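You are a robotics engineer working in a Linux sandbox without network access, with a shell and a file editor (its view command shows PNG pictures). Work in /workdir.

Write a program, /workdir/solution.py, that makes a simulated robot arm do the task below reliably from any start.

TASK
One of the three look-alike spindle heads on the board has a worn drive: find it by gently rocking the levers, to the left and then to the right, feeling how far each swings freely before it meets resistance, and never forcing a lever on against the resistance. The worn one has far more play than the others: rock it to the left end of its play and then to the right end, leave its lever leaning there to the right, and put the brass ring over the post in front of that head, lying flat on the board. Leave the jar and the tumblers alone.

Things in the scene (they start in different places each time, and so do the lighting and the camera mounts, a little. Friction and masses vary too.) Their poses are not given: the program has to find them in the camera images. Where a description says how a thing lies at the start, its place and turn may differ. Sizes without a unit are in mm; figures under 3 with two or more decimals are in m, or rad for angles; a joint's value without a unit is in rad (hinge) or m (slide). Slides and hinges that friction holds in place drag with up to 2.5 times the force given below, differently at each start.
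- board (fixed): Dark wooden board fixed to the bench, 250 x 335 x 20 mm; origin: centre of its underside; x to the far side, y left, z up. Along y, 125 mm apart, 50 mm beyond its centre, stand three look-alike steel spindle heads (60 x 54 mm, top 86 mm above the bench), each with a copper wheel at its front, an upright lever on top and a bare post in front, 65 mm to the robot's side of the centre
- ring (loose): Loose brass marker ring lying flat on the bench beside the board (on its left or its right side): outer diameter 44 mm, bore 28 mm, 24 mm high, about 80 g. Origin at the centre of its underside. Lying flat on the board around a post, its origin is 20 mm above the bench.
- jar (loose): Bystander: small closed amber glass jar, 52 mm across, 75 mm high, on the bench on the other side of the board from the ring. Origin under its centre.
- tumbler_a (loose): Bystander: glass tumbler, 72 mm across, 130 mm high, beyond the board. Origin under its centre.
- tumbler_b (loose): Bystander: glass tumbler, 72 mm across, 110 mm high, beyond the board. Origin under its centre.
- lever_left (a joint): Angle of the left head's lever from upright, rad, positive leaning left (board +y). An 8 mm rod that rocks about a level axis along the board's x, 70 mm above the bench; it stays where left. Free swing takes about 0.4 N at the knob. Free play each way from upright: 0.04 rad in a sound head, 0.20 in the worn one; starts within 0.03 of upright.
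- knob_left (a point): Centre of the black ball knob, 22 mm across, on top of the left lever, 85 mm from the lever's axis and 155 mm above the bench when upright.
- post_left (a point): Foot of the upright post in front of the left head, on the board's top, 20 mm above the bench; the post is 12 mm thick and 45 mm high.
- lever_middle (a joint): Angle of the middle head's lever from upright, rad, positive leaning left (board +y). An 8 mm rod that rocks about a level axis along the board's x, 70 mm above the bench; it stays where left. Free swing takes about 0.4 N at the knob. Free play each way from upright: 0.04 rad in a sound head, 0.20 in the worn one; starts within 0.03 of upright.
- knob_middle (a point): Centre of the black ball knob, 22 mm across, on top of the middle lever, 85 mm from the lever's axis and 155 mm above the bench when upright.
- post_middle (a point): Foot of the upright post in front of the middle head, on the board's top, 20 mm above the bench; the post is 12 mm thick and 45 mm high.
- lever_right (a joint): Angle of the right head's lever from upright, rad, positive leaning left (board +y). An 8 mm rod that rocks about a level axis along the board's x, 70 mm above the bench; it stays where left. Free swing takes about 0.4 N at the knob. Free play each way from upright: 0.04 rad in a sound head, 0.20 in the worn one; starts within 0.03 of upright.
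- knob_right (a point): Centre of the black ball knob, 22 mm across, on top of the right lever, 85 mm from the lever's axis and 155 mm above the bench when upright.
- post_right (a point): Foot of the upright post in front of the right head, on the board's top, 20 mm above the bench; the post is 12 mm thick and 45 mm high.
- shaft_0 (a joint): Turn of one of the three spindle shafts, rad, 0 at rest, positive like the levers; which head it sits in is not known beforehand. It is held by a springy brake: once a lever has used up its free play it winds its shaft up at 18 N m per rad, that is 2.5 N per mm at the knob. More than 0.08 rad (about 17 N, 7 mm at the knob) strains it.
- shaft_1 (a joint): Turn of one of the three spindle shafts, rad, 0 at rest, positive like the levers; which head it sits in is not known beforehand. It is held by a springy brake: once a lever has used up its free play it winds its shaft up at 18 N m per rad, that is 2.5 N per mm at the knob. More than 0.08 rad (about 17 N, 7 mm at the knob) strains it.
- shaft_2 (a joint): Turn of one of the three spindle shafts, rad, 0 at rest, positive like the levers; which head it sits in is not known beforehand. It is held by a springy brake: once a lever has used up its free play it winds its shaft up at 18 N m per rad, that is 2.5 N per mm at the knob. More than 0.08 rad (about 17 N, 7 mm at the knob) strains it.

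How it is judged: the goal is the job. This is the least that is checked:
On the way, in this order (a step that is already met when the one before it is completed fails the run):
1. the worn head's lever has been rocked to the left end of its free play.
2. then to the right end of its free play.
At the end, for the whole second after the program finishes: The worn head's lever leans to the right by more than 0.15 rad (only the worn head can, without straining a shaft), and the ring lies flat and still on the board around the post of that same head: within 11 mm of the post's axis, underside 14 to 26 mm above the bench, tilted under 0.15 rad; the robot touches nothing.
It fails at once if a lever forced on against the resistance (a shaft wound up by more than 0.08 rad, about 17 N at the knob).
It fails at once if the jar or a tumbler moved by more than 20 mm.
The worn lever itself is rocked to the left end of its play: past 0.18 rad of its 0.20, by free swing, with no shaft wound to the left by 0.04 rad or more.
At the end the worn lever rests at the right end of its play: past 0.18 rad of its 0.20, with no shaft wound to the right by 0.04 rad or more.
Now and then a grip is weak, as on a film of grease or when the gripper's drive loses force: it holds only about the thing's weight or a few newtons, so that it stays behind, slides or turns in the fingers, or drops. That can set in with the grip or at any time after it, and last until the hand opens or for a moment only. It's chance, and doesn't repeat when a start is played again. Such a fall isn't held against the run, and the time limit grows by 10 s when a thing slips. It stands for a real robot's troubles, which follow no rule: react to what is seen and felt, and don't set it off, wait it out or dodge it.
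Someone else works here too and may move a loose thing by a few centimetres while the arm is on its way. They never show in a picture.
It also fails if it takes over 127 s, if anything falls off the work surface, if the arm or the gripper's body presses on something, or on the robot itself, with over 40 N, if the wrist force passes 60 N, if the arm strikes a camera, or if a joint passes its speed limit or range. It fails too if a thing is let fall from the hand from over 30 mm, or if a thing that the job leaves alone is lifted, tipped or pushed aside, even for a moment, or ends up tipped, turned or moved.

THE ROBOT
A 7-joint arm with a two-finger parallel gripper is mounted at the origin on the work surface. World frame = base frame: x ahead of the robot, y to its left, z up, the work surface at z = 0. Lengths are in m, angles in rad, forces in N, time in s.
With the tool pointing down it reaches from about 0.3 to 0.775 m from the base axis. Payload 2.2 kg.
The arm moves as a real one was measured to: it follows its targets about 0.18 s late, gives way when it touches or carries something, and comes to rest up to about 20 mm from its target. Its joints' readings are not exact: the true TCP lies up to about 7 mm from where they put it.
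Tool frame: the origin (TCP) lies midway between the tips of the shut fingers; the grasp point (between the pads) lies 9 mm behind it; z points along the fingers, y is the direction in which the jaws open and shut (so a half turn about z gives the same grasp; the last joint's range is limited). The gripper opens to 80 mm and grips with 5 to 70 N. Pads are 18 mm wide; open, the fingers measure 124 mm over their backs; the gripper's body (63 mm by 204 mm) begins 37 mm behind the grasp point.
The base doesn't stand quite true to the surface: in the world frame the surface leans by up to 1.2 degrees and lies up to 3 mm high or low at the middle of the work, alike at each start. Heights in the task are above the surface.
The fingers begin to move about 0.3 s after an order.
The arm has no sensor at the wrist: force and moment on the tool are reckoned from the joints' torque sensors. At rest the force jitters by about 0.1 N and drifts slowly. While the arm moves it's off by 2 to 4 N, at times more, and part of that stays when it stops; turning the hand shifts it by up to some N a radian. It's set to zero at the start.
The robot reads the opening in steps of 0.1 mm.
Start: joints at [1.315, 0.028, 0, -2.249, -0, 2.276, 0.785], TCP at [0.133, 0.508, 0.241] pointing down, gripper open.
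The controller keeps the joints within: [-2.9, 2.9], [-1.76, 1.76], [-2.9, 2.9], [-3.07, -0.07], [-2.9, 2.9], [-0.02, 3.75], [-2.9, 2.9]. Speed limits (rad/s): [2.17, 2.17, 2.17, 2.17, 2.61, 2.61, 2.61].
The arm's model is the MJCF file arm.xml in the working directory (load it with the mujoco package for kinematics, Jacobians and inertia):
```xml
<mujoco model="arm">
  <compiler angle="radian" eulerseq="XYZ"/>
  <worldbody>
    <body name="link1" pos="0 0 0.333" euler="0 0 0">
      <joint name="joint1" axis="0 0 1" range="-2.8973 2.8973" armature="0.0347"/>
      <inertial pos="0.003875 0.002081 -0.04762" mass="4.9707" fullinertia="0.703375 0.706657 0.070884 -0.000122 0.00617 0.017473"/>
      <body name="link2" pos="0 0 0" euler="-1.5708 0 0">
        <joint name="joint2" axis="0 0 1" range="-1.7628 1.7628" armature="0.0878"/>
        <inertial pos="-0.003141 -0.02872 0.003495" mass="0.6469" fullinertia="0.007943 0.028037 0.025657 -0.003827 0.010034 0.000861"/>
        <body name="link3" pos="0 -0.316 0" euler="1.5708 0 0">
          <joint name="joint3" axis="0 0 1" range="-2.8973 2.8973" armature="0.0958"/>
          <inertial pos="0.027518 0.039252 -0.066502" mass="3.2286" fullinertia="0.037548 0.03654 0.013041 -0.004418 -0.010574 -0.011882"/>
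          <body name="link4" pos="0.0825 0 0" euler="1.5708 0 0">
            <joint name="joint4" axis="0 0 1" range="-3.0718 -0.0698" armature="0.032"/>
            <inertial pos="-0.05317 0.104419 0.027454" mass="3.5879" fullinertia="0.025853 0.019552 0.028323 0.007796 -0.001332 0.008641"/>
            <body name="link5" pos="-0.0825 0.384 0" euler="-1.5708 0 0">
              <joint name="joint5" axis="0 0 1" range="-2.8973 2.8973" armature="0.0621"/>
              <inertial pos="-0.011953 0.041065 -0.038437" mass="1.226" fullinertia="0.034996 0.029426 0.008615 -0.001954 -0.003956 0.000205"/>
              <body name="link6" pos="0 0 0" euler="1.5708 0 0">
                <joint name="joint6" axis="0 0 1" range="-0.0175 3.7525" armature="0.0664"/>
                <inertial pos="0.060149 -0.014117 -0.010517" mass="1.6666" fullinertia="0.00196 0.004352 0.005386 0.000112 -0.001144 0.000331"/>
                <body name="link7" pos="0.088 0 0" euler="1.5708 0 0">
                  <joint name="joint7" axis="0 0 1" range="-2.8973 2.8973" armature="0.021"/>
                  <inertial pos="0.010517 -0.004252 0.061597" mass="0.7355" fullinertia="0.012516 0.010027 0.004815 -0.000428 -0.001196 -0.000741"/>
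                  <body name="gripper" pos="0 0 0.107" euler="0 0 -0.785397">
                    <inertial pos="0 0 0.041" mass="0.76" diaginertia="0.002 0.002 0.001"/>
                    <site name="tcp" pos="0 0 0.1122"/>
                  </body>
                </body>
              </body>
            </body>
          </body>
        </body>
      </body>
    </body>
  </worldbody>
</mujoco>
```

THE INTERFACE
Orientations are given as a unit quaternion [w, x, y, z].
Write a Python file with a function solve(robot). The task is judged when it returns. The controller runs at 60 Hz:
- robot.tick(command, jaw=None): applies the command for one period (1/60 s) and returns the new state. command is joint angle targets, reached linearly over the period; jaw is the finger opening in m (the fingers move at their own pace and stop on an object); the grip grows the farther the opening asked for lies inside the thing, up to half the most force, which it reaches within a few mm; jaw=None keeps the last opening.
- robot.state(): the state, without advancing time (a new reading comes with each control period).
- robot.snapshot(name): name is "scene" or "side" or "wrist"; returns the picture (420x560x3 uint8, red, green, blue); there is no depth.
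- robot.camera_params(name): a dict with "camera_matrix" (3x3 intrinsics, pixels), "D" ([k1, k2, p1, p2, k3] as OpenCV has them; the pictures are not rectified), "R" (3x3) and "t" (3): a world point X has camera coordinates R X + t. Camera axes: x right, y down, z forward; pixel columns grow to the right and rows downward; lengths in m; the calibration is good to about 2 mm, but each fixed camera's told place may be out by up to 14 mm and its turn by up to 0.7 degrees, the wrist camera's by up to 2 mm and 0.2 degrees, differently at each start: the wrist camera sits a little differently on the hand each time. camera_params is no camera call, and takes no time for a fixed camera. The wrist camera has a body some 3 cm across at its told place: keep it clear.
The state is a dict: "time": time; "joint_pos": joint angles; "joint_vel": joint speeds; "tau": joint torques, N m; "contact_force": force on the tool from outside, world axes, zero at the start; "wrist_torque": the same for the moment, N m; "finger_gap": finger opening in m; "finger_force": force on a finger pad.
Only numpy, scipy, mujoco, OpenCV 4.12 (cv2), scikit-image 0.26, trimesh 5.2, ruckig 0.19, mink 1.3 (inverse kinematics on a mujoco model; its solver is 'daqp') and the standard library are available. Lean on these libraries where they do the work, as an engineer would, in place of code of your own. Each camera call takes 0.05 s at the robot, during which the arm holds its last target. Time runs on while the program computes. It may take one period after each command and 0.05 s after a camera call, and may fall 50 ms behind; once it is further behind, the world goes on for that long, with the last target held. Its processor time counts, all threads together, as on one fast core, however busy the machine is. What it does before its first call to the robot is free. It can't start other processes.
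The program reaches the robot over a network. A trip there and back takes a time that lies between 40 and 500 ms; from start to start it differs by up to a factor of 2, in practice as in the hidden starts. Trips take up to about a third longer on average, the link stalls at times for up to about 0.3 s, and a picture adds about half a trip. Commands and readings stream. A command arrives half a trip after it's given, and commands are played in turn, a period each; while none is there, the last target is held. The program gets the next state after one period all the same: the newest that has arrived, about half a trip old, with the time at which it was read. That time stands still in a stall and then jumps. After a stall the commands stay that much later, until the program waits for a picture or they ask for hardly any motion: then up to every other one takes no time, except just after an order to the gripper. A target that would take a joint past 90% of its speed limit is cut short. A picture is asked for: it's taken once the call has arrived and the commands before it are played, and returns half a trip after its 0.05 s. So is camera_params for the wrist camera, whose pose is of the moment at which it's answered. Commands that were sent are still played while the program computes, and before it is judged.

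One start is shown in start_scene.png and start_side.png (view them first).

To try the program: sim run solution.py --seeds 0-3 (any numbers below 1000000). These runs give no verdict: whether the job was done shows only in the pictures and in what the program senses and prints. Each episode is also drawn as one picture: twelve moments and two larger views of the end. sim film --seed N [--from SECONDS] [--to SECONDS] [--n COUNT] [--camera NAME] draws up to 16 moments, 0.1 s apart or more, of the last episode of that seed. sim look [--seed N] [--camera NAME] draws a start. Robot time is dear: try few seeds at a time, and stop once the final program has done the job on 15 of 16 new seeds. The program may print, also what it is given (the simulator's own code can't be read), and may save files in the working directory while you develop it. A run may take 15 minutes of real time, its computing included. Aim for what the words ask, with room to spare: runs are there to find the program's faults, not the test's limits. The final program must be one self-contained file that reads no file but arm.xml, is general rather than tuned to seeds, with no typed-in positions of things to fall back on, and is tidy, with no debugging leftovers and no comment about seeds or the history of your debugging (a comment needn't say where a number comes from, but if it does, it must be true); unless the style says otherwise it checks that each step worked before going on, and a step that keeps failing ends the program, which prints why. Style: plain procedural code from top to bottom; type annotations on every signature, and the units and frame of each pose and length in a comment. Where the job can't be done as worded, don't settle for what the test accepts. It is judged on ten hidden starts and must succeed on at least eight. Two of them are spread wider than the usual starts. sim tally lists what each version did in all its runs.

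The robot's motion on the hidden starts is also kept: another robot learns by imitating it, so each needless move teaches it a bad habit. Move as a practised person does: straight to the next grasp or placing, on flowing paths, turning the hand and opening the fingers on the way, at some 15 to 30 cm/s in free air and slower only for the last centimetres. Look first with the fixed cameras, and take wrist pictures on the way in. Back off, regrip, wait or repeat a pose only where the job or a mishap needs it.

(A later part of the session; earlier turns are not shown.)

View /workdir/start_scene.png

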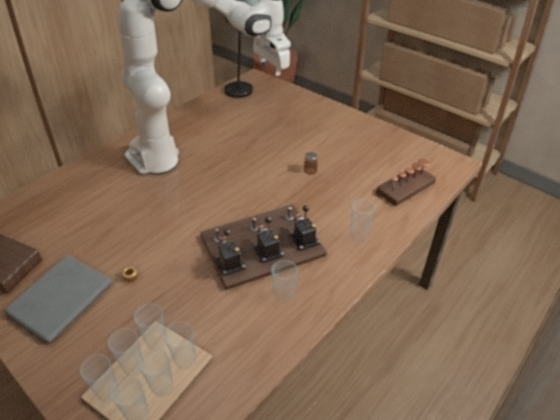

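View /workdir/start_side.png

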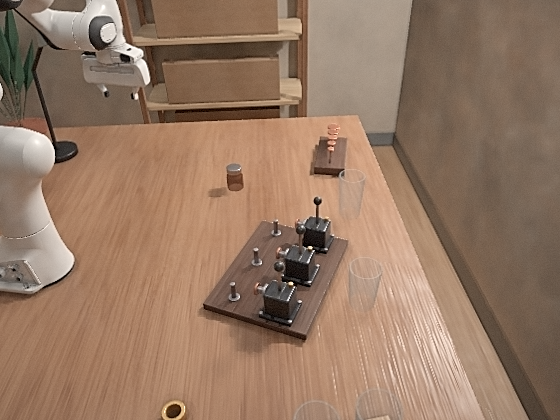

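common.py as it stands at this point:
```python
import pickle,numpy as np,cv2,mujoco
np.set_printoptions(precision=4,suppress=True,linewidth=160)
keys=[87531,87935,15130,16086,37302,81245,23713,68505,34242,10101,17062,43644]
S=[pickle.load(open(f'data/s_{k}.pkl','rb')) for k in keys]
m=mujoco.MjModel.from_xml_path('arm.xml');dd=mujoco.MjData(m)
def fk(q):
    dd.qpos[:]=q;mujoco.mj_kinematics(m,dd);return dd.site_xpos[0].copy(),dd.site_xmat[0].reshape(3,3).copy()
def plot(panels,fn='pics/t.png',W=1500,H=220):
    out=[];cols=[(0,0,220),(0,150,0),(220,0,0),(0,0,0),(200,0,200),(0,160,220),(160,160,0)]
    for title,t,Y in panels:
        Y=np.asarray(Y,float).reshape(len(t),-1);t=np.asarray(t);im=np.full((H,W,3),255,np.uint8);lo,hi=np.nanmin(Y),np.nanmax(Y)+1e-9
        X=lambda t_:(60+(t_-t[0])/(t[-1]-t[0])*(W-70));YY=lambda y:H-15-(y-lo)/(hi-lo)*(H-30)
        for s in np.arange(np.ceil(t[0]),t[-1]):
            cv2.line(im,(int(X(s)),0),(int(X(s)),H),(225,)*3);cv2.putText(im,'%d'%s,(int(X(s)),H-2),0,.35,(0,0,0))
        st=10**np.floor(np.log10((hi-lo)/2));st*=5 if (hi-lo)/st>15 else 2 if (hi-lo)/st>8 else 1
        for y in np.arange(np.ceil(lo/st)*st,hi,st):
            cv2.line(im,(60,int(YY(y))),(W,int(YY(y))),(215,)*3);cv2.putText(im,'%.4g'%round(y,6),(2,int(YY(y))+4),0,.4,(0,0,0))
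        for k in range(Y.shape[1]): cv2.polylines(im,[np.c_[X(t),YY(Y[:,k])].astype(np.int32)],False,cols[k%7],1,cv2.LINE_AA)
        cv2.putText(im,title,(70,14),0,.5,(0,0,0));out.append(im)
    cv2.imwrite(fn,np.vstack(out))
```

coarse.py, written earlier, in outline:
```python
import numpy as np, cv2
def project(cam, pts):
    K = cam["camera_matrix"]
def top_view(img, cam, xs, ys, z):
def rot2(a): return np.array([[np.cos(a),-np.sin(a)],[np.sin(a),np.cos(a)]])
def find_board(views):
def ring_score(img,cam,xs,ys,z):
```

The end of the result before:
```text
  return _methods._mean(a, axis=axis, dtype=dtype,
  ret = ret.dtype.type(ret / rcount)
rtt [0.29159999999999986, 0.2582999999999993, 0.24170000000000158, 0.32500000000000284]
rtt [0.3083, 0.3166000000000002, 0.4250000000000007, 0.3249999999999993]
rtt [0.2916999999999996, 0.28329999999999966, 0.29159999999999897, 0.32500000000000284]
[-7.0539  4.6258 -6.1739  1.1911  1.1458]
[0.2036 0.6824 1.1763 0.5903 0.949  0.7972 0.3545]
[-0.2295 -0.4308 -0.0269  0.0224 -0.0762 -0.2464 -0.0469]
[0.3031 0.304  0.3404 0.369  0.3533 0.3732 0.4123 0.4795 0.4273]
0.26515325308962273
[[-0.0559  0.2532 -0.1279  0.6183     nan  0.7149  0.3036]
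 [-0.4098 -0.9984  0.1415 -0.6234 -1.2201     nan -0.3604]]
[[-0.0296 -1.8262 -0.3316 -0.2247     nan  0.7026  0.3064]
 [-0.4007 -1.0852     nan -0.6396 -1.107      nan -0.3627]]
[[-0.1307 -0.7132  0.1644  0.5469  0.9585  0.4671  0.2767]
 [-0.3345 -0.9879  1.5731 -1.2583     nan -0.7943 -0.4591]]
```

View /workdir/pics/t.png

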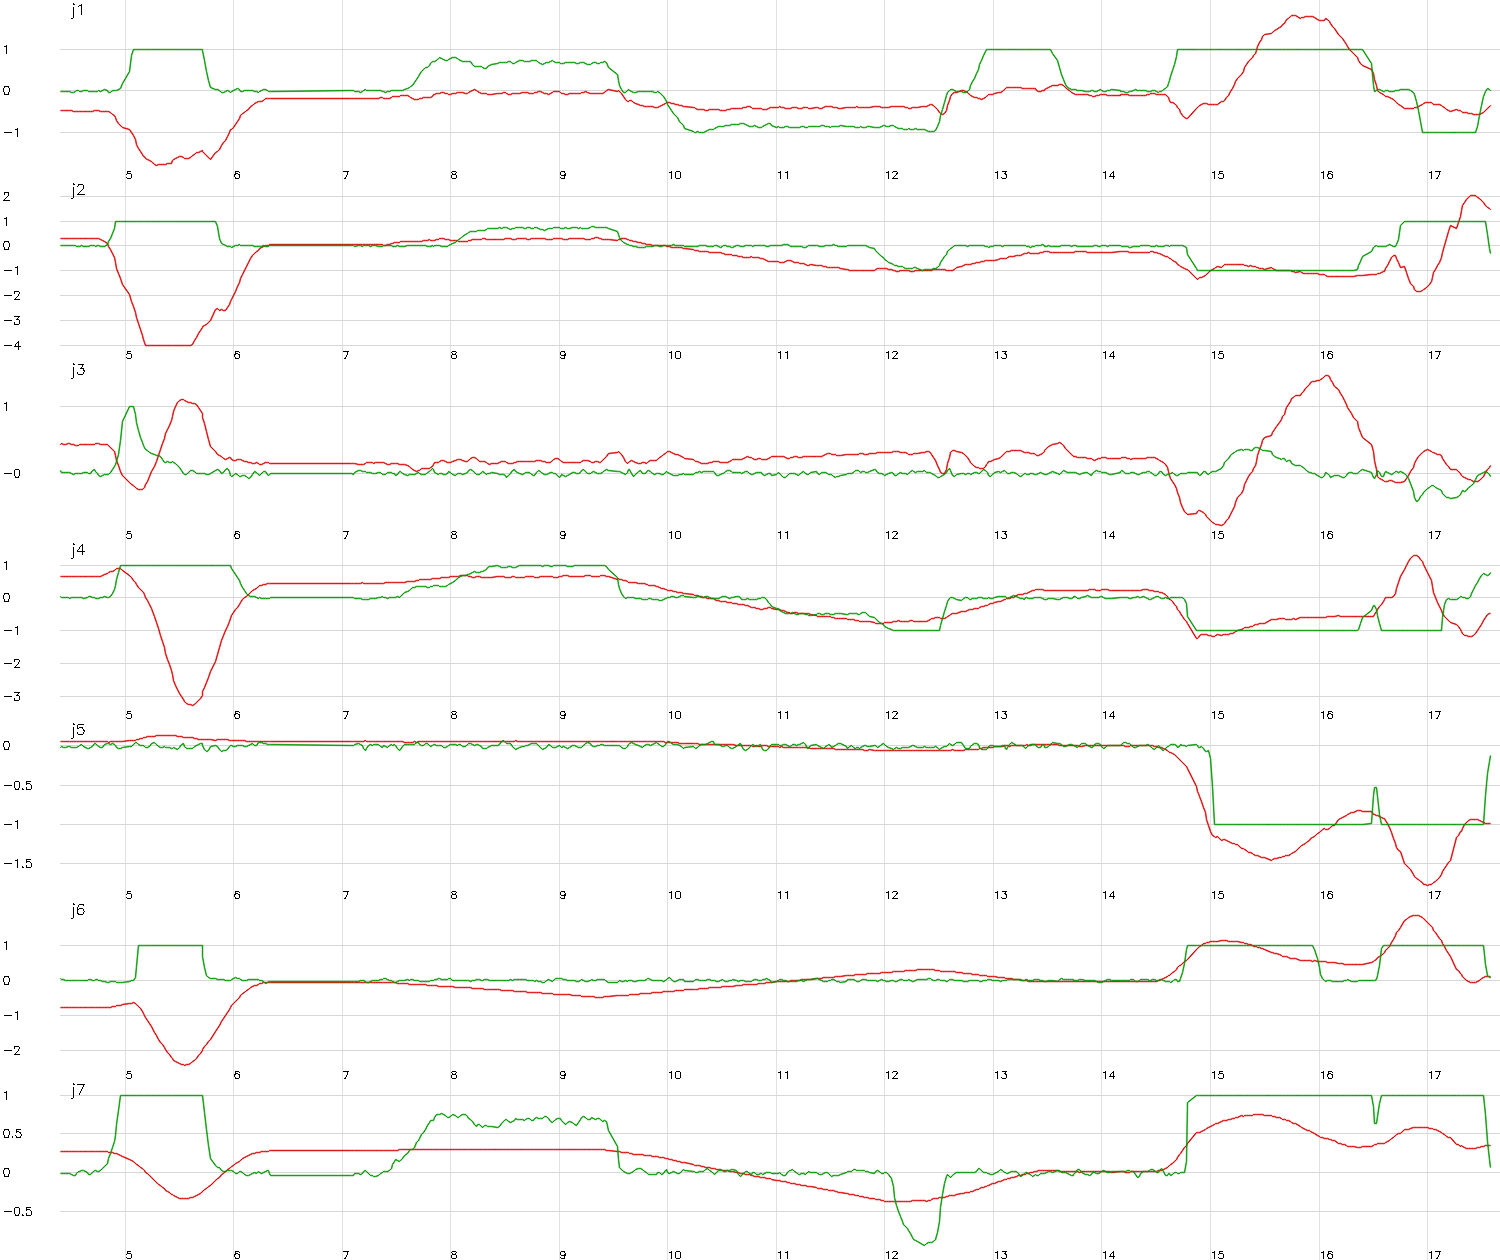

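```bash
cd /workdir; cat > ident2.py <<'E'
from common import *
from scipy.optimize import least_squares
# short overlapping windows, each with its own link delay, simulated in a batch
W=[];N=150;dt=1/60
for i in (0,1,6):
    b,log,pics=pickle.load(open(f'data/e1_{keys[i]}.pkl','rb'))
    cuts=[0,168,918,len(log)]
    for a,c in zip(cuts,cuts[1:]):
        L=log[a:c];ts=np.array([l[2]['time'] for l in L]);k=np.arange(len(L))/60
        tc=k+np.percentile(ts-k,80);qd=np.array([l[1] for l in L]);t,u=np.unique(ts,return_index=True)
        q=np.array([L[j][2]['joint_pos'] for j in u]);v=np.array([L[j][2]['joint_vel'] for j in u])
        I=lambda tt,t,Y:np.stack([np.interp(tt,t,Y[:,j]) for j in range(7)],1)
        for t0 in np.arange(t[0],t[-1]-N*dt,2.0):
            tt=t0+np.arange(N)*dt;Q=I(tt,t,q);V=I(tt,t,v);A=[];B=[];M=[];C=[]
            for qq,vv in zip(Q,V):
                dd.qpos[:]=qq;dd.qvel[:]=0;mujoco.mj_forward(m,dd);g=dd.qfrc_bias.copy();dd.qvel[:]=vv;mujoco.mj_forward(m,dd);C.append(dd.qfrc_bias-g)
                J=np.zeros((6,7));mujoco.mj_jacSite(m,dd,J[:3],J[3:],0);MM=np.zeros((7,7))
                for j in range(7): mujoco.mj_mulM(m,dd,MM[j],np.eye(7)[j])
                A.append(J[:3].T@J[:3]);B.append(J[3:].T@J[3:]);M.append(MM)
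            W.append((tc,qd,tt,Q,V[0],A,B,M,C))
Q,V0,A,B,M,C=[np.array([w[k] for w in W]) for k in range(3,9)];n=len(W)
def sim(x,dl):
    kx,kr,dx,dr=x[:4];f=x[4:11];b=x[11:18];Kq=x[18:25];Dq=x[25:32]
    QD=np.array([I(w[2]-d,w[0],w[1]) for w,d in zip(W,dl)])
    K=kx*A+kr*B+np.diag(Kq);D=dx*A+dr*B+np.diag(Dq);H=np.linalg.inv(M/dt+D+K*dt)
    q=Q[:,0].copy();v=V0.copy();out=[q];fr=np.zeros((n,7));mv=lambda A,v:(A@v[...,None])[...,0]
    for k in range(1,N):
        h=H[:,k];v=mv(h,mv(M[:,k],v)/dt+mv(K[:,k],QD[:,k]-q)-b-C[:,k]+fr)
        for it in range(3):
            for j in range(7):
                nf=np.minimum(np.maximum(fr[:,j]-v[:,j]/h[:,j,j],-f[j]),f[j]);v+=h[:,:,j]*(nf-fr[:,j])[:,None];fr[:,j]=nf
        q=q+v*dt;out.append(q)
    return (np.stack(out,1)-Q)[:,::2]*1000
x0=np.r_[750,15,37,2,np.ones(7)*.7,np.zeros(7),40,30,50,25,35,25,10,4,6,5,5,3,2,1];sc=np.abs(x0)+.3
def fun(z): return sim(z[:32],z[32:]).ravel()
def jac(z):
    r=sim(z[:32],z[32:]);J=np.zeros(r.shape+(len(z),))
    for j in range(32):
        y=z.copy();y[j]+=sc[j]*1e-3;J[...,j]=(sim(y[:32],y[32:])-r)/(sc[j]*1e-3)
    d=(sim(z[:32],z[32:]+1e-3)-r)/1e-3
    for j in range(n): J[j,...,32+j]=d[j]
    return J.reshape(-1,len(z))
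r=least_squares(fun,np.r_[x0,np.ones(n)*.28],jac,loss='cauchy',f_scale=2,x_scale=np.r_[sc,np.ones(n)*.1],max_nfev=60)
x=r.x;print(x[:4],x[4:11],x[11:18],x[18:25],x[25:32],x[32:],np.median(abs(r.fun)),np.sqrt((r.fun.reshape(n,-1)**2).mean(1)),sep='\n')
E
time OMP_NUM_THREADS=1 python ident2.py
```

```text
[355.079   13.5432  22.9467   1.5991]
[0.7609 1.2389 0.8196 0.9896 2.0968 0.9278 0.5045]
[-0.4234 -2.0769  0.159   1.1284 -0.1588 -0.0349 -0.0363]
[60.3018 51.0787 94.5964 18.6692 81.6027 50.6331 10.9611]
[ 6.3419  7.8891 10.4173  4.6994  4.8107  3.6109  0.9415]
[ 0.3821 -0.3379  0.3776  0.3782  0.4357  0.3558  0.3822  0.3881  0.3887  0.4236 -0.3639  0.4014  0.4663  0.4834  0.463   0.4499  0.4178  0.44    0.4652
 -0.3569  0.4057  0.4204  0.4764  0.496   0.5835  0.4009  0.5135]
0.09017026474600343
[ 5.6194  0.6734  0.1012  0.4747  0.363   0.3407  1.3094  1.5268  1.8184  0.8474  0.7442  0.3463  0.1108  0.0698  0.1816  0.8856  3.4877  1.5623  0.8845
  0.9635  0.1473  0.0967  0.1768  0.1805  1.1125 22.8687  1.8832]

real	0m38.911s
user	0m38.623s
sys	0m0.147s
```

```bash
cd /workdir; python - <<'E'
from common import *
b,log,pics=pickle.load(open(f'data/e1_{keys[0]}.pkl','rb'))
cv2.imwrite('pics/t.png',cv2.resize(pics[0][0][50:300,150:560],None,fx=4,fy=4,interpolation=cv2.INTER_CUBIC)[...,::-1])
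E
```

View /workdir/pics/t.png

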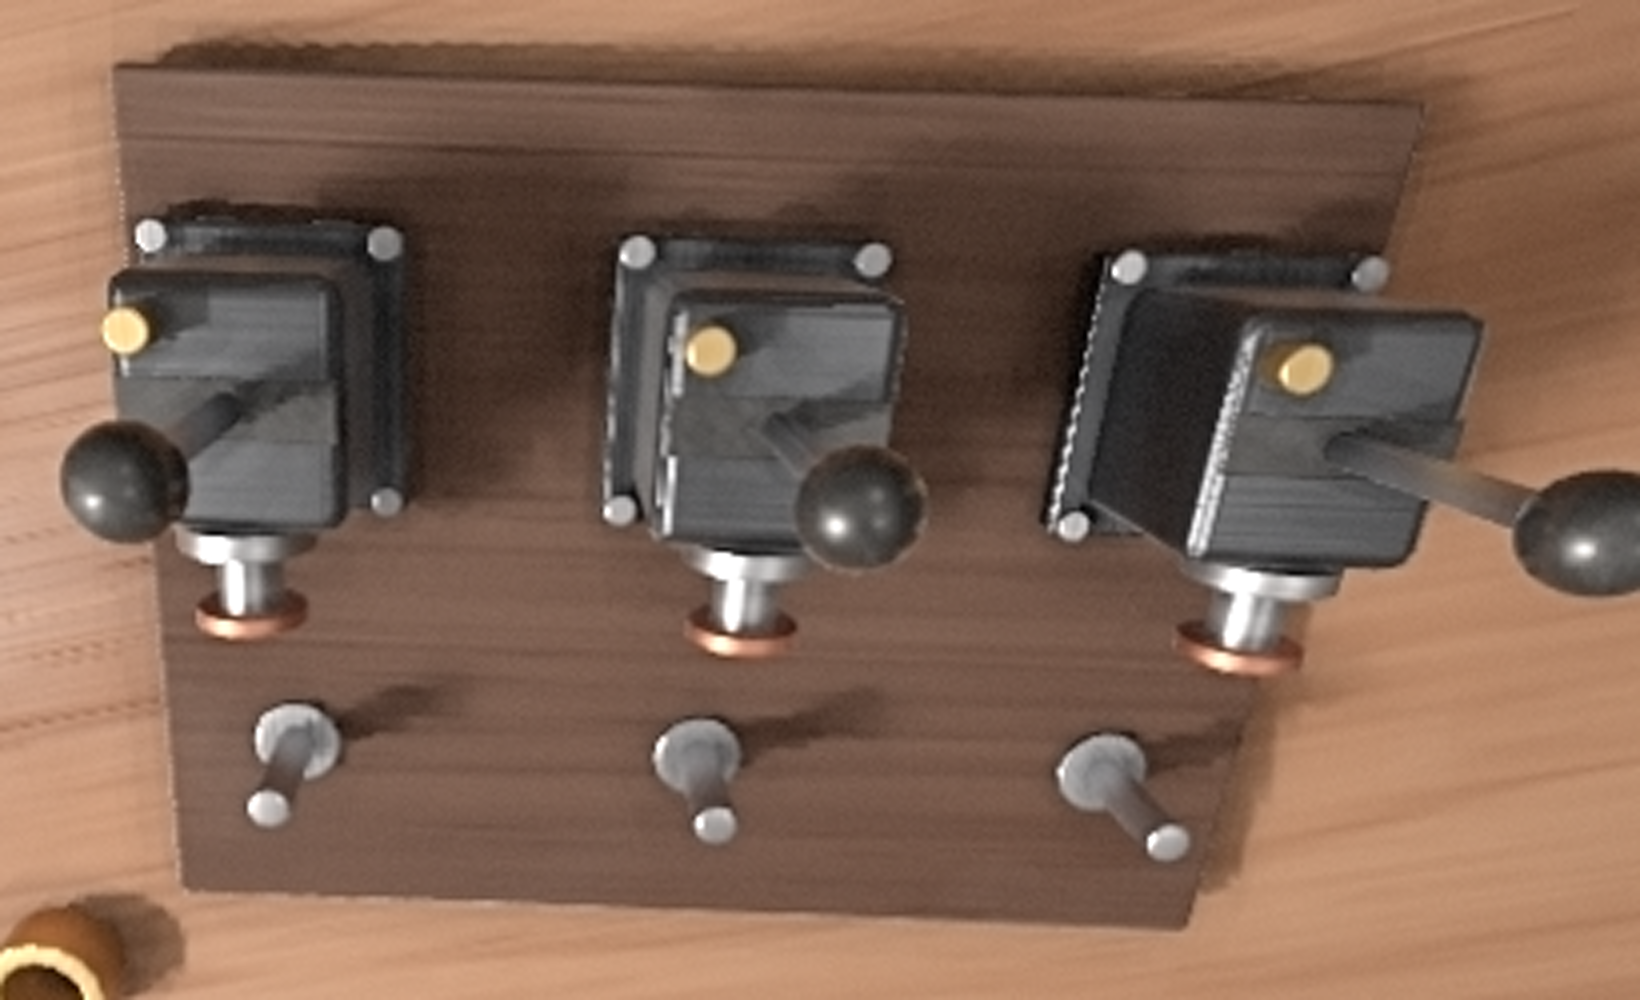

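```bash
cd /workdir; python - <<'E'
from common import *
from coarse import *
from scipy.optimize import least_squares
from scipy.spatial.transform import Rotation as Ro
b,log,pics=pickle.load(open(f'data/e1_{keys[0]}.pkl','rb'))
cam=pics[0][1]
def model(g):
    sx,sy,sz,cx,cy,cz,fz,tz=g;o=[((125,167.5,20),(113,66)),((125,-167.5,20),(1425,103)),((-125,167.5,20),(183,890)),((-125,-167.5,20),(1187,930))]
    for y,s,c,f,t in [(125,[(150,235),(384,243),None,(386,501)],(125,330),(297,741),(268,808)),(0,[(637,251),(873,259),(619,509),None],(711,350),(697,756),(715,825)),(-125,[(1128,267),(1371,272),(1073,524),None],(1308,368),(1101,771),(1168,842))]:
        for (a,e),u in zip([(1,1),(1,-1),(-1,1),(-1,-1)],s):
            if u:o.append(((50+a*sx,y+e*sy,sz),u))
        o+=[((cx,y+cy,cz),c),((-65,y,fz),f),((-65,y,tz),t)]
    o+=[((50,125,155),(124,481)),((50,0,155),(861,508))]
    return np.array([a for a,_ in o])/1000,(np.array([u for _,u in o])+.5)/4-.5+[150,50]
def f(x):
    P,U=model(x[6:]);r=project(cam,Ro.from_rotvec(x[3:6]).apply(P)+x[:3])-U;r[-2:,0]*=.1;return np.r_[r.ravel(),(x[-1]-65)*.5]
r=least_squares(f,np.r_[b[1],b[2],0,0,0,b[3],35,30,28,68,15,92,21,65]);print(r.x,r.fun.std(),b)
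E
```

```text
[ 0.5343  0.067  -0.0002 -0.0231 -0.0022 -0.255  34.208  30.1294 36.5814 68.5529 17.7433 99.3722 25.0922 66.8327] 0.37615113225463387 (np.float32(0.21082738), np.float64(0.5250000000000004), np.float64(0.0600000000000005), np.float64(-0.24434609527920614))
```

```bash
cd /workdir; python - <<'E'
s=open('ident2.py').read()
s=s.replace("M=[];C=[]","M=[];C=[];G=[]").replace("M.append(MM)","M.append(MM);G.append(J[2].copy())").replace("A,B,M,C))","A,B,M,C,G))").replace("Q,V0,A,B,M,C=","Q,V0,A,B,M,C,G=").replace("range(3,9)","range(3,10)")
s=s.replace("-b-C[:,k]","-b-x[32]*G[:,k]-C[:,k]").replace("3,2,1];","3,2,1,3];").replace("z[:32]","z[:33]").replace("z[32:]","z[33:]").replace("y[:32]","y[:33]").replace("y[32:]","y[33:]").replace("range(32)","range(33)").replace("32+j","33+j")
s=s.replace("np.r_[750,15,37,2,","np.r_[400,15,25,2,").replace("np.ones(n)*.28","np.ones(n)*.4").replace("x[25:32],x[32:],","x[25:32],x[32],x[33:],")
open('ident2.py','w').write(s)
E
OMP_NUM_THREADS=1 python ident2.py
```

```bash
cd /workdir; cat > vis.py <<'E'
import numpy as np, cv2
from scipy.optimize import least_squares
from scipy.spatial.transform import Rotation
from coarse import project
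UP=np.array([0,0,1.])
def marks(g):
    sx,sy,sz,cx,cy,cz,fz,tz=np.array(g)/1000
    one=[(.05+a*sx,b*sy,sz,.0045) for a in(1,-1) for b in (1,-1)]+[(cx,cy,cz,.005),(-.065,0,fz,.012),(-.065,0,tz,.0055)]
    return np.concatenate([np.array(one)+[0,y,0,0] for y in(.125,0,-.125)])
def gradient(ch):
    s=cv2.GaussianBlur(ch.astype(np.float32),(0,0),0.8)
    return cv2.Sobel(s,-1,1,0,scale=1/8),cv2.Sobel(s,-1,0,1,scale=1/8)
def circle(c,r,n=24):
    a=np.arange(n)*2*np.pi/n
    return c+r*np.c_[np.cos(a),np.sin(a),0*a]
def outline_score(grad,uv,reach,cap):
    inward=uv.mean(0)-uv;inward/=np.linalg.norm(inward,axis=1,keepdims=True)
    size=(2*reach+1,)*2;s=np.zeros(size,np.float32)
    for p,n in zip(uv.tolist(),inward.tolist()):
        s+=np.clip(cv2.getRectSubPix(grad[0],size,p)*n[0]+cv2.getRectSubPix(grad[1],size,p)*n[1],-cap,cap)
    return s/len(uv)/cap
def place(b,P): return Rotation.from_euler('xyz',b[3:]).apply(P)+b[:3]
def fit_board(img,cam,b,M,reach=48):
    grad=gradient(np.log(img[...,1:].mean(-1)+20.))
    for g in grad: g[[0,-1]]=0;g[:,[0,-1]]=0
    W=place(b,M[:,:3]);uv=project(cam,W)
    maps=np.array([outline_score(grad,project(cam,circle(w,r,16)),reach,.08) for w,r in zip(W,M[:,3])])
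    wide=np.array([cv2.dilate(s,np.ones((7,7))) for s in maps])
    k=np.arange(-.045,.046,.003);sh=np.stack(np.meshgrid(k,k,[0.]),-1).reshape(-1,1,3);best=(-9,)
    for dy in np.arange(-.12,.121,.02):
        d=np.clip(np.rint(project(cam,place(b+[0,0,0,0,0,dy],M[:,:3])+sh)-uv).astype(int)+reach,0,2*reach)
        s=wide[np.arange(len(M)),d[...,1],d[...,0]].mean(1)
        if s.max()>best[0]:best=(s.max(),b+np.r_[sh[s.argmax(),0],0,0,dy])
    b=best[1]
    for rc in (7,3):
        W=place(b,M[:,:3]);uv=project(cam,W);sc=[]
        for i,(w,r) in enumerate(zip(W,M[:,3])):
            s=cv2.resize(outline_score(grad,project(cam,circle(w,r,16)),rc,.12),None,fx=8,fy=8,interpolation=cv2.INTER_CUBIC)
            _,v,_,at=cv2.minMaxLoc(cv2.GaussianBlur(s,(0,0),4));uv[i]+=(np.array(at)+.5)/8-.5-rc;sc.append(v)
        sc=np.array(sc);ok=sc>.35
        f=least_squares(lambda x:np.r_[(project(cam,place(x,M[ok,:3]))-uv[ok]).ravel(),x[3:5]*15],b,loss='cauchy',f_scale=.6);b=f.x
    e=np.linalg.norm(project(cam,place(b,M[:,:3]))-uv,axis=1)
    return b,uv,ok&(e<2.5),e,sc
if __name__=="__main__":
    from common import *
    g=np.array([34.2,30.1,34,68.5,17.7,97,23,65])
    for it in range(3):
        obs=[]
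        for i in (0,1,6):
            b,log,pics=pickle.load(open(f'data/e1_{keys[i]}.pkl','rb'));b=np.r_[b[1],b[2],0,0,0,b[3]]
            for k in (0,1,3):
                b,uv,ok,e,sc=fit_board(pics[k][0],pics[k][1],b,marks(g));obs.append((pics[k][1],b,uv,ok))
                if it==2:print(b,ok.sum(),e[ok].mean(),np.median(sc[ok]))
        def f(x): return np.concatenate([(project(c,place(x[8+6*j:14+6*j],marks(x[:8])[ok,:3]))-uv[ok]).ravel() for j,(c,b,uv,ok) in enumerate(obs)]+[[x[7]-65]])
        r=least_squares(f,np.r_[g,np.concatenate([o[1] for o in obs])],loss='soft_l1',f_scale=.4,x_scale='jac');g=r.x[:8];print(g,r.fun.std())
E
python vis.py
```

```text
[376.1686  13.0941  26.8423   1.6021]
[0.7147 1.1955 0.7495 1.0051 2.076  0.9279 0.4941]
[-0.3632 -1.1267  0.0682  0.4774 -0.1533 -0.2084 -0.0361]
[45.3767 46.2818 70.8808 18.2213 80.6328 52.3631 10.8381]
[ 4.9757  7.3697 12.3329  4.5779  5.0243  4.1032  0.9716]
1.6774823109933181
[ 0.3771 -0.3419  0.3816  0.3803  0.4198  0.3699  0.3788  0.385   0.385   0.4198 -0.3658  0.4056  0.4693  0.4844  0.4613  0.446   0.4142  0.4362  0.4614
 -0.3597  0.4083  0.4232  0.4761  0.4954  0.5798  0.3988  0.5105]
0.08176347615529433
[ 5.3118  0.7598  0.0948  0.4686  0.172   0.1668  1.3756  1.5965  1.5193  0.8233  0.7056  0.334   0.0524  0.0707  0.1649  0.8114  3.428   1.4424  0.8414
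  0.9323  0.134   0.1059  0.1721  0.1598  1.2526 22.569   1.8907]
```

```text
[33.9819 29.9493 34.6976 68.0703 17.875  96.0288 23.2967 65.    ] 0.3725598254804078
[34.0371 29.9137 34.6252 68.1323 17.9527 95.8364 23.4629 65.    ] 0.39368464688033744
[ 0.5348  0.0673  0.0026 -0.017  -0.0077 -0.2566] 19 0.3474456118469037 0.999704122543335
[ 0.5342  0.0691  0.0029 -0.0162 -0.0101 -0.2538] 15 0.551906839191687 0.9810603857040405
[ 0.5318  0.0744  0.0023 -0.0033 -0.0025 -0.2457] 10 0.36664418251714503 0.8817950487136841
[ 0.6355  0.0293  0.0023 -0.0233  0.0047  0.1642] 18 0.3078779248061986 0.9991820454597473
[ 0.6346  0.0313  0.0026 -0.0219  0.0016  0.1669] 16 0.4223481133767696 0.9923203885555267
[ 0.6341  0.0361  0.0012 -0.0094  0.0037  0.1742] 9 0.3547815984705566 0.9127445816993713
[ 0.5874  0.0148  0.0042 -0.0205  0.0002  0.068 ] 18 0.2903631164802454 0.9942889511585236
[ 0.5868  0.017   0.0044 -0.0192 -0.0017  0.0708] 15 0.5854591438640621 0.9976788759231567
[ 0.5858  0.0213  0.0031 -0.0098  0.0056  0.0781] 11 0.56729945511532 0.9011548161506653
[34.0446 29.9223 34.5763 68.1928 17.9455 95.8594 23.4884 65.    ] 0.38931495782106335
```

```bash
cd /workdir; cat > solution.py <<'E'
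"""Find the worn spindle head by rocking the levers, and mark it with the brass ring.

Units are m, rad, N and s throughout, and px in pictures. Frames:
  world  the robot's base: x ahead, y left, z up.
  board  origin at the centre of its underside: x to the far side, y left, z up.
  tool   origin at the TCP: z along the fingers, y along the jaws' travel, x towards the camera.
Poses are arrays:
  hand pose  [x, y, z, yaw, lean]: the TCP in the world (m), the heading of tool x (rad), and
             how far the hand leans back from pointing straight down, about tool y (rad).
  body pose  [x, y, z, roll, pitch, yaw] (m, rad) of the board or of the ring, in the world.
A camera is a dict like that of robot.camera_params; a view is a picture with its camera.
"""
from types import SimpleNamespace
from typing import Any, Callable, Optional

import cv2
import mink
import mujoco
import numpy as np
import ruckig
from scipy.optimize import least_squares
from scipy.spatial.transform import Rotation

Array = np.ndarray
Arm = SimpleNamespace
View = tuple[Array, dict]

PERIOD = 1 / 60  # s

# The board and what stands on it (m, board frame).
BOARD_HALF = np.array([0.125, 0.1675])
BOARD_TOP = 0.020
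HEAD_Y = {"left": 0.125, "middle": 0.0, "right": -0.125}
HEAD_X = 0.050
POST_X, POST_TOP = -0.065, 0.065
KNOB_Z, KNOB_WIDTH = 0.155, 0.022
SOUND_PLAY, WORN_PLAY = 0.0068, 0.0338  # free travel of a knob from end to end
# Bright level discs as [x, y, z, radius]: each head's screws and cap, its post's foot and top.
MARKS = np.array([[x, head_y + y, z, radius] for head_y in HEAD_Y.values() for x, y, z, radius in [
    (0.084, 0.030, 0.0346, 0.0045), (0.084, -0.030, 0.0346, 0.0045),
    (0.016, 0.030, 0.0346, 0.0045), (0.016, -0.030, 0.0346, 0.0045),
    (0.068, 0.018, 0.096, 0.005), (POST_X, 0.0, 0.0235, 0.012), (POST_X, 0.0, POST_TOP, 0.0055)]])
# Boxes to keep clear of, as [low corner, high corner]: board; heads with wheels, levers, posts.
OBSTACLES = np.array([[[*-BOARD_HALF, BOARD_TOP], [*BOARD_HALF, BOARD_TOP]]] + [
    np.add(box, [0, head_y, 0]) for head_y in HEAD_Y.values() for box in [
        [[-0.015, -0.030, 0.050], [0.085, 0.030, 0.092]],
        [[0.039, -0.028, 0.100], [0.061, 0.014, 0.166]],
        [[-0.071, -0.006, 0.035], [-0.059, 0.006, POST_TOP]]]])

# The ring (m).
RING_RADIUS, BORE_RADIUS, RING_HEIGHT = 0.022, 0.014, 0.024

# The hand (m, tool frame). Boxes as [low corner, high corner]: fingers, body, camera, wrist.
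HAND_BOXES = np.array([[[-0.012, -0.062, -0.046], [0.012, 0.062, 0.0]],
                       [[-0.032, -0.102, -0.115], [0.032, 0.102, -0.046]],
                       [[0.030, -0.022, -0.115], [0.102, 0.022, -0.073]],
                       [[-0.065, -0.065, -0.300], [0.065, 0.065, -0.115]]])
GRASP_POINT = np.array([0.0, 0.0, -0.009])

# The arm acts as springs and dampers at the TCP and in the joints, against joint friction.
TCP_STIFFNESS = np.repeat([376.0, 13.1], 3)  # N/m, N m/rad
TCP_DAMPING = np.repeat([26.8, 1.6], 3)  # N s/m, N m s/rad
JOINT_STIFFNESS = np.array([45.4, 46.3, 70.9, 18.2, 80.6, 52.4, 10.8])  # N m/rad
JOINT_DAMPING = np.array([5.0, 7.4, 12.3, 4.6, 5.0, 4.1, 1.0])  # N m s/rad
JOINT_FRICTION = np.array([0.71, 1.20, 0.75, 1.00, 2.08, 0.93, 0.49])  # N m
JOINT_BIAS = np.array([-0.36, -1.13, 0.07, 0.48, -0.15, -0.21, -0.04])  # N m
HAND_SAG = 1.7  # N, weight at the TCP that the controller leaves uncarried

TRAVEL_SPEED, APPROACH_SPEED, ROCK_SPEED = 0.28, 0.14, 0.012  # m/s
TURN_SPEED = 1.3  # rad/s
RING_LEAN = 0.22  # rad; keeps the wrist camera clear of the lever while the ring is set down
JAW_OPEN, JAW_CLEAR, JAW_ROCK = 0.080, 0.050, 0.027  # m: wide, clear of a knob, loose around it
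TRIES = 4


# ---------------------------------------------------------------- geometry

def place(body: Array, points: Any) -> Array:
    """Carry points (m) from the frame of a body pose into the world."""
    return np.asarray(points) @ Rotation.from_euler("xyz", body[3:]).as_matrix().T + body[:3]


def hand_axes(pose: Array) -> Array:
    """The tool's axes at a hand pose, as columns in the world."""
    return Rotation.from_euler("ZYX", [pose[3], -pose[4], np.pi]).as_matrix()


def hand_pose(point: Array, yaw: float, lean: float, held: Array = GRASP_POINT) -> Array:
    """The hand pose that brings `held` (m, tool frame) to `point` (m, world)."""
    pose = np.r_[point, yaw, lean]
    pose[:3] -= hand_axes(pose) @ held
    return pose


def raised(pose: Array, height: float) -> Array:
    """A hand pose moved by `height` (m) along world z."""
    return pose + [0, 0, height, 0, 0]


def circle(radius: float, count: int) -> Array:
    """Points (m) on a level circle about the origin."""
    angle = np.arange(count) * 2 * np.pi / count
    return radius * np.c_[np.cos(angle), np.sin(angle), np.zeros(count)]


def grid(*axes: Any) -> Array:
    """All combinations of the coordinates given, along a last axis."""
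    return np.stack(np.meshgrid(*axes, indexing="ij"), -1)


def clearance(board: Array, poses: Any) -> Array:
    """For each hand pose, the gap (m) between the hand and the board with all on it."""
    points = place(board, np.concatenate([
        grid(*[np.linspace(a, b, 1 + int(np.ceil((b - a) / 0.025))) for a, b in box.T]).reshape(-1, 3)
        for box in OBSTACLES]))
    gaps = []
    for pose in poses:
        local = ((points - pose[:3]) @ hand_axes(pose))[:, None]
        gaps.append(np.linalg.norm(local - local.clip(HAND_BOXES[:, 0], HAND_BOXES[:, 1]), axis=2).min())
    return np.array(gaps)


# ---------------------------------------------------------------- seeing

def project(camera: dict, points: Array) -> Array:
    """The pixels at which points (m, world) appear."""
    local = points @ camera["R"].T + camera["t"]
    ray = local[..., :2] / np.maximum(local[..., 2:], 1e-3)
    spread = np.minimum((ray ** 2).sum(-1, keepdims=True), 2.0)
    matrix, (k1, k2) = camera["camera_matrix"], camera["D"][:2]
    return ray * (1 + k1 * spread + k2 * spread ** 2) * np.diag(matrix)[:2] + matrix[:2, 2]


def sample(picture: Array, pixels: Array) -> Array:
    """A picture's values at a two-dimensional array of pixels."""
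    return cv2.remap(picture, pixels.astype(np.float32), None, cv2.INTER_LINEAR,
                     borderMode=cv2.BORDER_REPLICATE).astype(np.float32)


def slopes(channel: Array) -> list[Array]:
    """A channel's gradient per px along columns and rows; zero at the picture's border."""
    smooth = cv2.GaussianBlur(channel.astype(np.float32), (0, 0), 0.8)
    return [np.pad(cv2.Sobel(smooth, -1, dx, 1 - dx, scale=1 / 8)[1:-1, 1:-1], 1) for dx in (1, 0)]


def disc_scores(gradient: list[Array], outline: Array, reach: int) -> Array:
    """How well (up to 1) an outline (px) bounds a bright disc, for each shift within `reach` px."""
    inward = outline.mean(0) - outline
    inward /= np.linalg.norm(inward, axis=1, keepdims=True)
    size = (2 * reach + 1,) * 2
    total = np.zeros(size, np.float32)
    for pixel, (nx, ny) in zip(outline.clip(-999, 1999).tolist(), inward.tolist()):
        along, down = (cv2.getRectSubPix(part, size, pixel) for part in gradient)
        total += (10 * (nx * along + ny * down)).clip(-1, 1)
    return total / len(outline)


def spot_board(views: list[View]) -> Array:
    """The board's rough body pose: the best dark rectangle of its size in any of the views."""
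    cell, half = 0.005, 46  # m; cells from a template's centre to its edge
    plane = grid(np.arange(0.1, 1.02, cell), np.arange(-0.55, 0.55, cell), BOARD_TOP)[:, :, 0]  # m, world
    offsets = grid(*[np.arange(-half, half + 1) * cell] * 2)
    best_score, best = 0.08, None
    for picture, camera in views:
        warmth = sample(picture, project(camera, plane)) @ np.float32([1, 0, -0.6])
        warmth = (warmth / np.median(warmth)).clip(0.5, 0.95)
        for yaw in np.radians(np.arange(-66, 67, 2)):
            outside = (np.abs(offsets @ Rotation.from_euler("z", yaw).as_matrix()[:2, :2]) - BOARD_HALF).max(-1)
            inner, outer = (outside < 0) & (outside > -0.04), (outside > 0) & (outside < 0.03)
            template = np.float32(outer / outer.sum() - inner / inner.sum())
            _, score, _, (column, row) = cv2.minMaxLoc(cv2.matchTemplate(warmth, template, cv2.TM_CCORR))
            if score > best_score:
                best_score, best = score, np.r_[plane[row + half, column + half, :2], 0, 0, 0, yaw]
    if best is None:
        raise RuntimeError("the fixed cameras do not show the board")
    return best


def fit_board(view: View, guess: Array, spread: float) -> Optional[Array]:
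    """The board's body pose from its marks in a wrist view, within `spread` (m) of a guess."""
    picture, camera = view
    gradient = slopes(np.log(picture[..., 1:].mean(-1) + 20))
    centres, outlines = MARKS[:, :3], np.array([mark[:3] + circle(mark[3], 16) for mark in MARKS])

    reach = 56  # px
    maps = np.array([cv2.dilate(disc_scores(gradient, outline, reach), np.ones((7, 7)))
                     for outline in project(camera, place(guess, outlines))])
    origin = project(camera, place(guess, centres)) - reach
    shifts = grid(*[np.arange(-spread, spread, 0.003)] * 2, 0.0).reshape(-1, 1, 3)  # m, world
    best_score, board = -np.inf, guess
    for turn in np.arange(-3 * spread, 3 * spread, 0.02):
        turned = guess + [0, 0, 0, 0, 0, turn]
        at = np.rint(project(camera, place(turned, centres) + shifts) - origin).astype(int).clip(0, 2 * reach)
        scores = maps[np.arange(len(MARKS)), at[..., 1], at[..., 0]].mean(1)
        if scores.max() > best_score:
            best_score, board = scores.max(), turned + np.r_[shifts[scores.argmax(), 0], 0, 0, 0]

    for reach in (7, 3):
        pixels, seen = project(camera, place(board, centres)), np.zeros(len(MARKS), bool)
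        for index, outline in enumerate(project(camera, place(board, outlines))):
            fine = cv2.resize(disc_scores(gradient, outline, reach), None, fx=8, fy=8, interpolation=cv2.INTER_CUBIC)
            _, score, _, at = cv2.minMaxLoc(cv2.GaussianBlur(fine, (0, 0), 4))
            pixels[index] += (np.array(at) + 0.5) / 8 - 0.5 - reach
            seen[index] = score > 0.38
        board = least_squares(board_misfit, board, loss="cauchy", f_scale=0.6, max_nfev=25,
                              args=(camera, centres[seen], pixels[seen], guess)).x
    agreeing = seen & (np.linalg.norm(project(camera, place(board, centres)) - pixels, axis=1) < 1.5)
    return board if agreeing.sum() >= 6 else None


def board_misfit(board: Array, camera: dict, centres: Array, pixels: Array, guess: Array) -> Array:
    """Misfit (px) of marks (m, board frame) seen at `pixels`, with a slight pull to the guess's tilt."""
    return np.r_[(project(camera, place(board, centres)) - pixels).ravel(), 15 * (board - guess)[3:5]]


#RING

# ---------------------------------------------------------------- moving

def start_arm(robot: Any) -> Arm:
    """Gather the arm's model, its planned pose and the wrist camera's mount."""
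    model = mujoco.MjModel.from_xml_path("arm.xml")
    arm = Arm(robot=robot, model=model, plan=mink.Configuration(model), read=mink.Configuration(model),
              reach=mink.FrameTask("tcp", "site", position_cost=1.0, orientation_cost=0.5),
              elbow=mink.PostureTask(model, cost=[0, 0, 0.3, 0, 0, 0, 0]),
              speed=np.zeros(7), lead=np.zeros(7), jaw=JAW_OPEN, load=0.0)
    arm.camera = robot.camera_params("wrist")
    arm.state = robot.state()
    arm.plan.update(np.array(arm.state["joint_pos"]))
    arm.elbow.set_target_from_configuration(arm.plan)
    tcp, axes = read_tool(arm)
    arm.pose = np.r_[tcp, np.arctan2(axes[1, 0], axes[0, 0]), np.arcsin(axes[2, 0])]
    # From here on, arm.camera's R and t apply to points in the tool frame.
    arm.camera = {**arm.camera, "R": arm.camera["R"] @ axes, "t": arm.camera["R"] @ tcp + arm.camera["t"]}
    return arm


def read_tool(arm: Arm) -> tuple[Array, Array]:
    """The TCP (m, world) and the tool's axes, by the newest joint readings."""
    arm.read.update(np.array(arm.state["joint_pos"]))
    frame = arm.read.get_transform_frame_to_world("tcp", "site")
    return frame.translation(), frame.rotation().as_matrix()


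def step(arm: Arm, pose: Array) -> None:
    """Advance one period to a hand pose, leading the target so as to cancel lag, friction and sag."""
    arm.reach.set_target(mink.SE3.from_rotation_and_translation(mink.SO3.from_matrix(hand_axes(pose)), pose[:3]))
    speed = mink.solve_ik(arm.plan, [arm.reach, arm.elbow], PERIOD, "daqp", damping=1e-4)
    arm.plan.integrate_inplace(speed, PERIOD)
    jacobian = arm.plan.get_frame_jacobian("tcp", "site")  # tool axes
    torque = (arm.plan.get_inertia_matrix() @ (speed - arm.speed) / PERIOD
              + jacobian.T @ (TCP_DAMPING * (jacobian @ speed)) + JOINT_DAMPING * speed
              + JOINT_FRICTION * np.tanh(speed / 0.004) + JOINT_BIAS
              + jacobian[:3].T @ hand_axes(pose)[2] * (HAND_SAG + arm.load))
    stiffness = jacobian.T @ (TCP_STIFFNESS[:, None] * jacobian) + np.diag(JOINT_STIFFNESS)
    arm.lead += 0.5 * (np.linalg.solve(stiffness, torque) - arm.lead)
    arm.pose, arm.speed = pose, speed
    arm.state = arm.robot.tick(arm.plan.q + arm.lead, arm.jaw)


def hold(arm: Arm, duration: float) -> None:
    """Stay at the planned pose for `duration` (s)."""
    for _ in range(round(duration / PERIOD)):
        step(arm, arm.pose)


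def leg_progress(change: Array, speed: float) -> Array:
    """Smooth progress from 0 to 1, per period, through a change of hand pose at `speed` (m/s)."""
    length = max(np.linalg.norm(change[:3]), np.abs(change[3:]).max() * speed / TURN_SPEED, 1e-4)  # m
    limits, profile = ruckig.InputParameter(1), ruckig.Trajectory(1)
    limits.current_position, limits.target_position = [0.0], [length]
    limits.max_velocity, limits.max_acceleration, limits.max_jerk = [speed], [3.2 * speed], [14 * speed]
    ruckig.Ruckig(1).calculate(limits, profile)
    times = np.arange(PERIOD, profile.duration + PERIOD, PERIOD).clip(0, profile.duration)
    return np.array([profile.at_time(time)[0][0] for time in times]) / length


def blend(poses: list[Array], speed: float) -> Array:
    """A hand pose per period along the poses; each leg starts while the one before slows down."""
    path, last_count = poses[0][None], 0
    for change in np.diff(poses, axis=0):
        if np.abs(change).max() > 1e-5:
            progress = leg_progress(change, speed)
            overlap = min(32, int(0.6 * last_count), int(0.6 * len(progress)))  # periods
            path = np.pad(path, ((0, len(progress) - overlap), (0, 0)), "edge")
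            path[-len(progress):] += progress[:, None] * change
            last_count = len(progress)
    return path


def move(arm: Arm, poses: list[Array], speed: float, alarm: Optional[Callable[[Arm], bool]] = None,
         jaw: Optional[float] = None) -> bool:
    """Flow through hand poses at `speed` (m/s); on an alarm, brake and return False.

    The opening `jaw` (m) is ordered just early enough for the fingers to start on arrival.
    """
    path = blend([arm.pose, *poses], speed)
    at, rate = 1.0, 1.0
    while at < len(path) - 1 and rate > 0:
        if rate < 1 or (alarm is not None and alarm(arm)):
            rate -= PERIOD / 0.25
        elif jaw is not None and (len(path) - at) * PERIOD < 0.35:
            arm.jaw = jaw
        before, after = path[int(at):int(at) + 2]
        step(arm, before + at % 1 * (after - before))
        at += rate
    return rate == 1


def route(board: Array, start: Array, goal: Array) -> list[Array]:
    """Hand poses from start to goal: straight if that is clear of the board, else the lowest arch."""
    needed = min(0.028, clearance(board, [start, goal]).min() - 0.003)  # m
    options = [[start, goal]]
    for height in np.arange(max(start[2], goal[2]), 0.28, 0.025):  # m, world
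        for shares in ((0.25, 0.75), (0.0, 0.75), (0.25, 1.0), (0.0, 1.0)):
            vias = [start + share * (goal - start) for share in shares]
            options.append([start, *[raised(via, height - via[2]) for via in vias], goal])
    for poses in options:
        if clearance(board, blend(poses, TRAVEL_SPEED)[::5]).min() >= needed:
            return poses
    return options[-1]


def fixed_views(robot: Any) -> list[View]:
    """Views from both fixed cameras."""
    return [(robot.snapshot(name), robot.camera_params(name)) for name in ("scene", "side")]


def wrist_view(arm: Arm) -> View:
    """A view from the wrist camera at the end of a move."""
    hold(arm, 0.12)
    picture = arm.robot.snapshot("wrist")
    arm.state = arm.robot.state()
    tcp, axes = read_tool(arm)
    turn = arm.camera["R"] @ axes.T
    return picture, {**arm.camera, "R": turn, "t": arm.camera["t"] - turn @ tcp}


#TASK
E
cat > rec.txt <<'E'
import pickle, time as _t
_solve=solve; _step=step; _wv=wrist_view; LOG=[]; PICS=[]; FIX=[]; _fv=fixed_views
def step(arm,pose):
    _step(arm,pose); LOG.append((pose.copy(),arm.plan.q+arm.lead,arm.state,arm.jaw))
def wrist_view(arm):
    v=_wv(arm); PICS.append((v,len(LOG),arm.state)); return v
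def fixed_views(robot):
    v=_fv(robot); FIX.append((v,len(LOG))); return v
CALLS=[]
def _wrap(n):
    f=globals().get(n)
    if f:
        def g(*a,**k):
            r=f(*a,**k); CALLS.append((n,a,k,r)); return r
        globals()[n]=g
for _n in ('fit_board','fit_ring','spot_ring','spot_board'): _wrap(_n)
def solve(robot):
    try: _solve(robot)
    finally:
        k=int(abs(robot.camera_params('scene')["t"][0])*1e7)%100000
        print('key',k); pickle.dump((LOG,PICS,FIX,CALLS),open(f'data/r_{k}.pkl','wb'))
E
cat > e2.txt <<'E'
def solve(robot):
    arm=start_arm(robot);views=fixed_views(robot);board=spot_board(views)
    arm.jaw=JAW_CLEAR
    move(arm,[np.r_[place(board,[.04,.105,.25]),board[5],0]],TRAVEL_SPEED)
    board=fit_board(wrist_view(arm),board,.045);print(board)
    up=[]
    for n,y in HEAD_Y.items():
        at=hand_pose(place(board,[HEAD_X,y,KNOB_Z]),board[5],0)
        move(arm,up+[raised(at,.04),at],.2,jaw=JAW_ROCK);hold(arm,.3)
        wrist_view(arm)
        d=np.array([-np.sin(board[5]),np.cos(board[5]),0,0,0])*ROCK_SPEED*PERIOD
        for i in range(75):step(arm,arm.pose+d)
        for i in range(150):step(arm,arm.pose-d)
        arm.jaw=JAW_CLEAR;move(arm,[at],.1);up=[raised(at,.04)]
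    ns={};exec(open('coarse.py').read().split('if __name__')[0],ns)
    r=ns['find_ring'](views,[0,0,0,0])[0][2:4]
    move(arm,route(board,up[0],np.r_[r,.1,board[5],RING_LEAN]),TRAVEL_SPEED,jaw=.08)
    v=wrist_view(arm);xs=r[0]+np.arange(-.08,.08,.0015);ys=r[1]+np.arange(-.08,.08,.0015)
    t=np.log(ns['top_view'](*v,xs,ys,.024)+15.)@[-1,2,-1];k=np.linalg.norm(grid(*[np.arange(-20,21)*.0015]*2),axis=2)
    a=(k>.014)&(k<.022);o=(k>.023)&(k<.03);s=cv2.filter2D(t,-1,a/a.sum()-o/o.sum());i,j=np.unravel_index(s.argmax(),s.shape)
    g=hand_pose(np.r_[xs[i],ys[j],.019],board[5],RING_LEAN);print(g,clearance(board,[g]))
    move(arm,[raised(g,.04),g],APPROACH_SPEED,jaw=.03);hold(arm,1.2);wrist_view(arm);arm.load=.8
    p=hand_pose(place(board,[POST_X,0,.11]),board[5],RING_LEAN)
    move(arm,route(board,raised(g,.04),p),TRAVEL_SPEED);b=fit_board(wrist_view(arm),board,.018);print(b)
    p=hand_pose(place(b,[POST_X,0,.036]),board[5],RING_LEAN)
    move(arm,[raised(p,.055),p],APPROACH_SPEED);arm.jaw=.07;hold(arm,1);move(arm,[raised(p,.08)],TRAVEL_SPEED);wrist_view(arm)
E
cat solution.py e2.txt rec.txt > exp2.py; sim run exp2.py --seeds 4-5
```

```text
seed 4: ran (41.42 s, 0.21 s of it while the program computed)
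  peaks (forces smoothed over 0.04 s; joint_speed as a share of its limit): {'wrist_N': 8.13, 'joint_speed': 0.38}
  printed:
    [ 0.63140259 -0.11931851  0.00181166 -0.02688977  0.00086319 -0.02710902]
    [ 0.56596334  0.21844676  0.01021692 -0.02710902  0.22      ] [0.07327138]
    [ 6.31914417e-01 -1.13038883e-01  4.03634114e-04 -1.34986929e-02
      6.43177059e-03 -1.89564220e-02]
    key 37302
seed 5: ran (40.58 s, 0.23 s of it while the program computed)
  peaks (forces smoothed over 0.04 s; joint_speed as a share of its limit): {'wrist_N': 3.92, 'joint_speed': 0.39}
  printed:
    [ 0.6419647   0.01584202  0.00069486 -0.02636376 -0.00190696 -0.10526653]
    [ 0.51495319 -0.36070637  0.01021692 -0.10526653  0.22      ] [0.12118498]
    [ 6.41678526e-01  2.23642056e-02  5.10804871e-04 -1.14296606e-02
     -6.59354483e-03 -9.83152093e-02]
    key 81245
seed 4 drawn, picture: /workdir/pics/film_17_4.png
seed 5 drawn, picture: /workdir/pics/film_17_5.png
2 run
```

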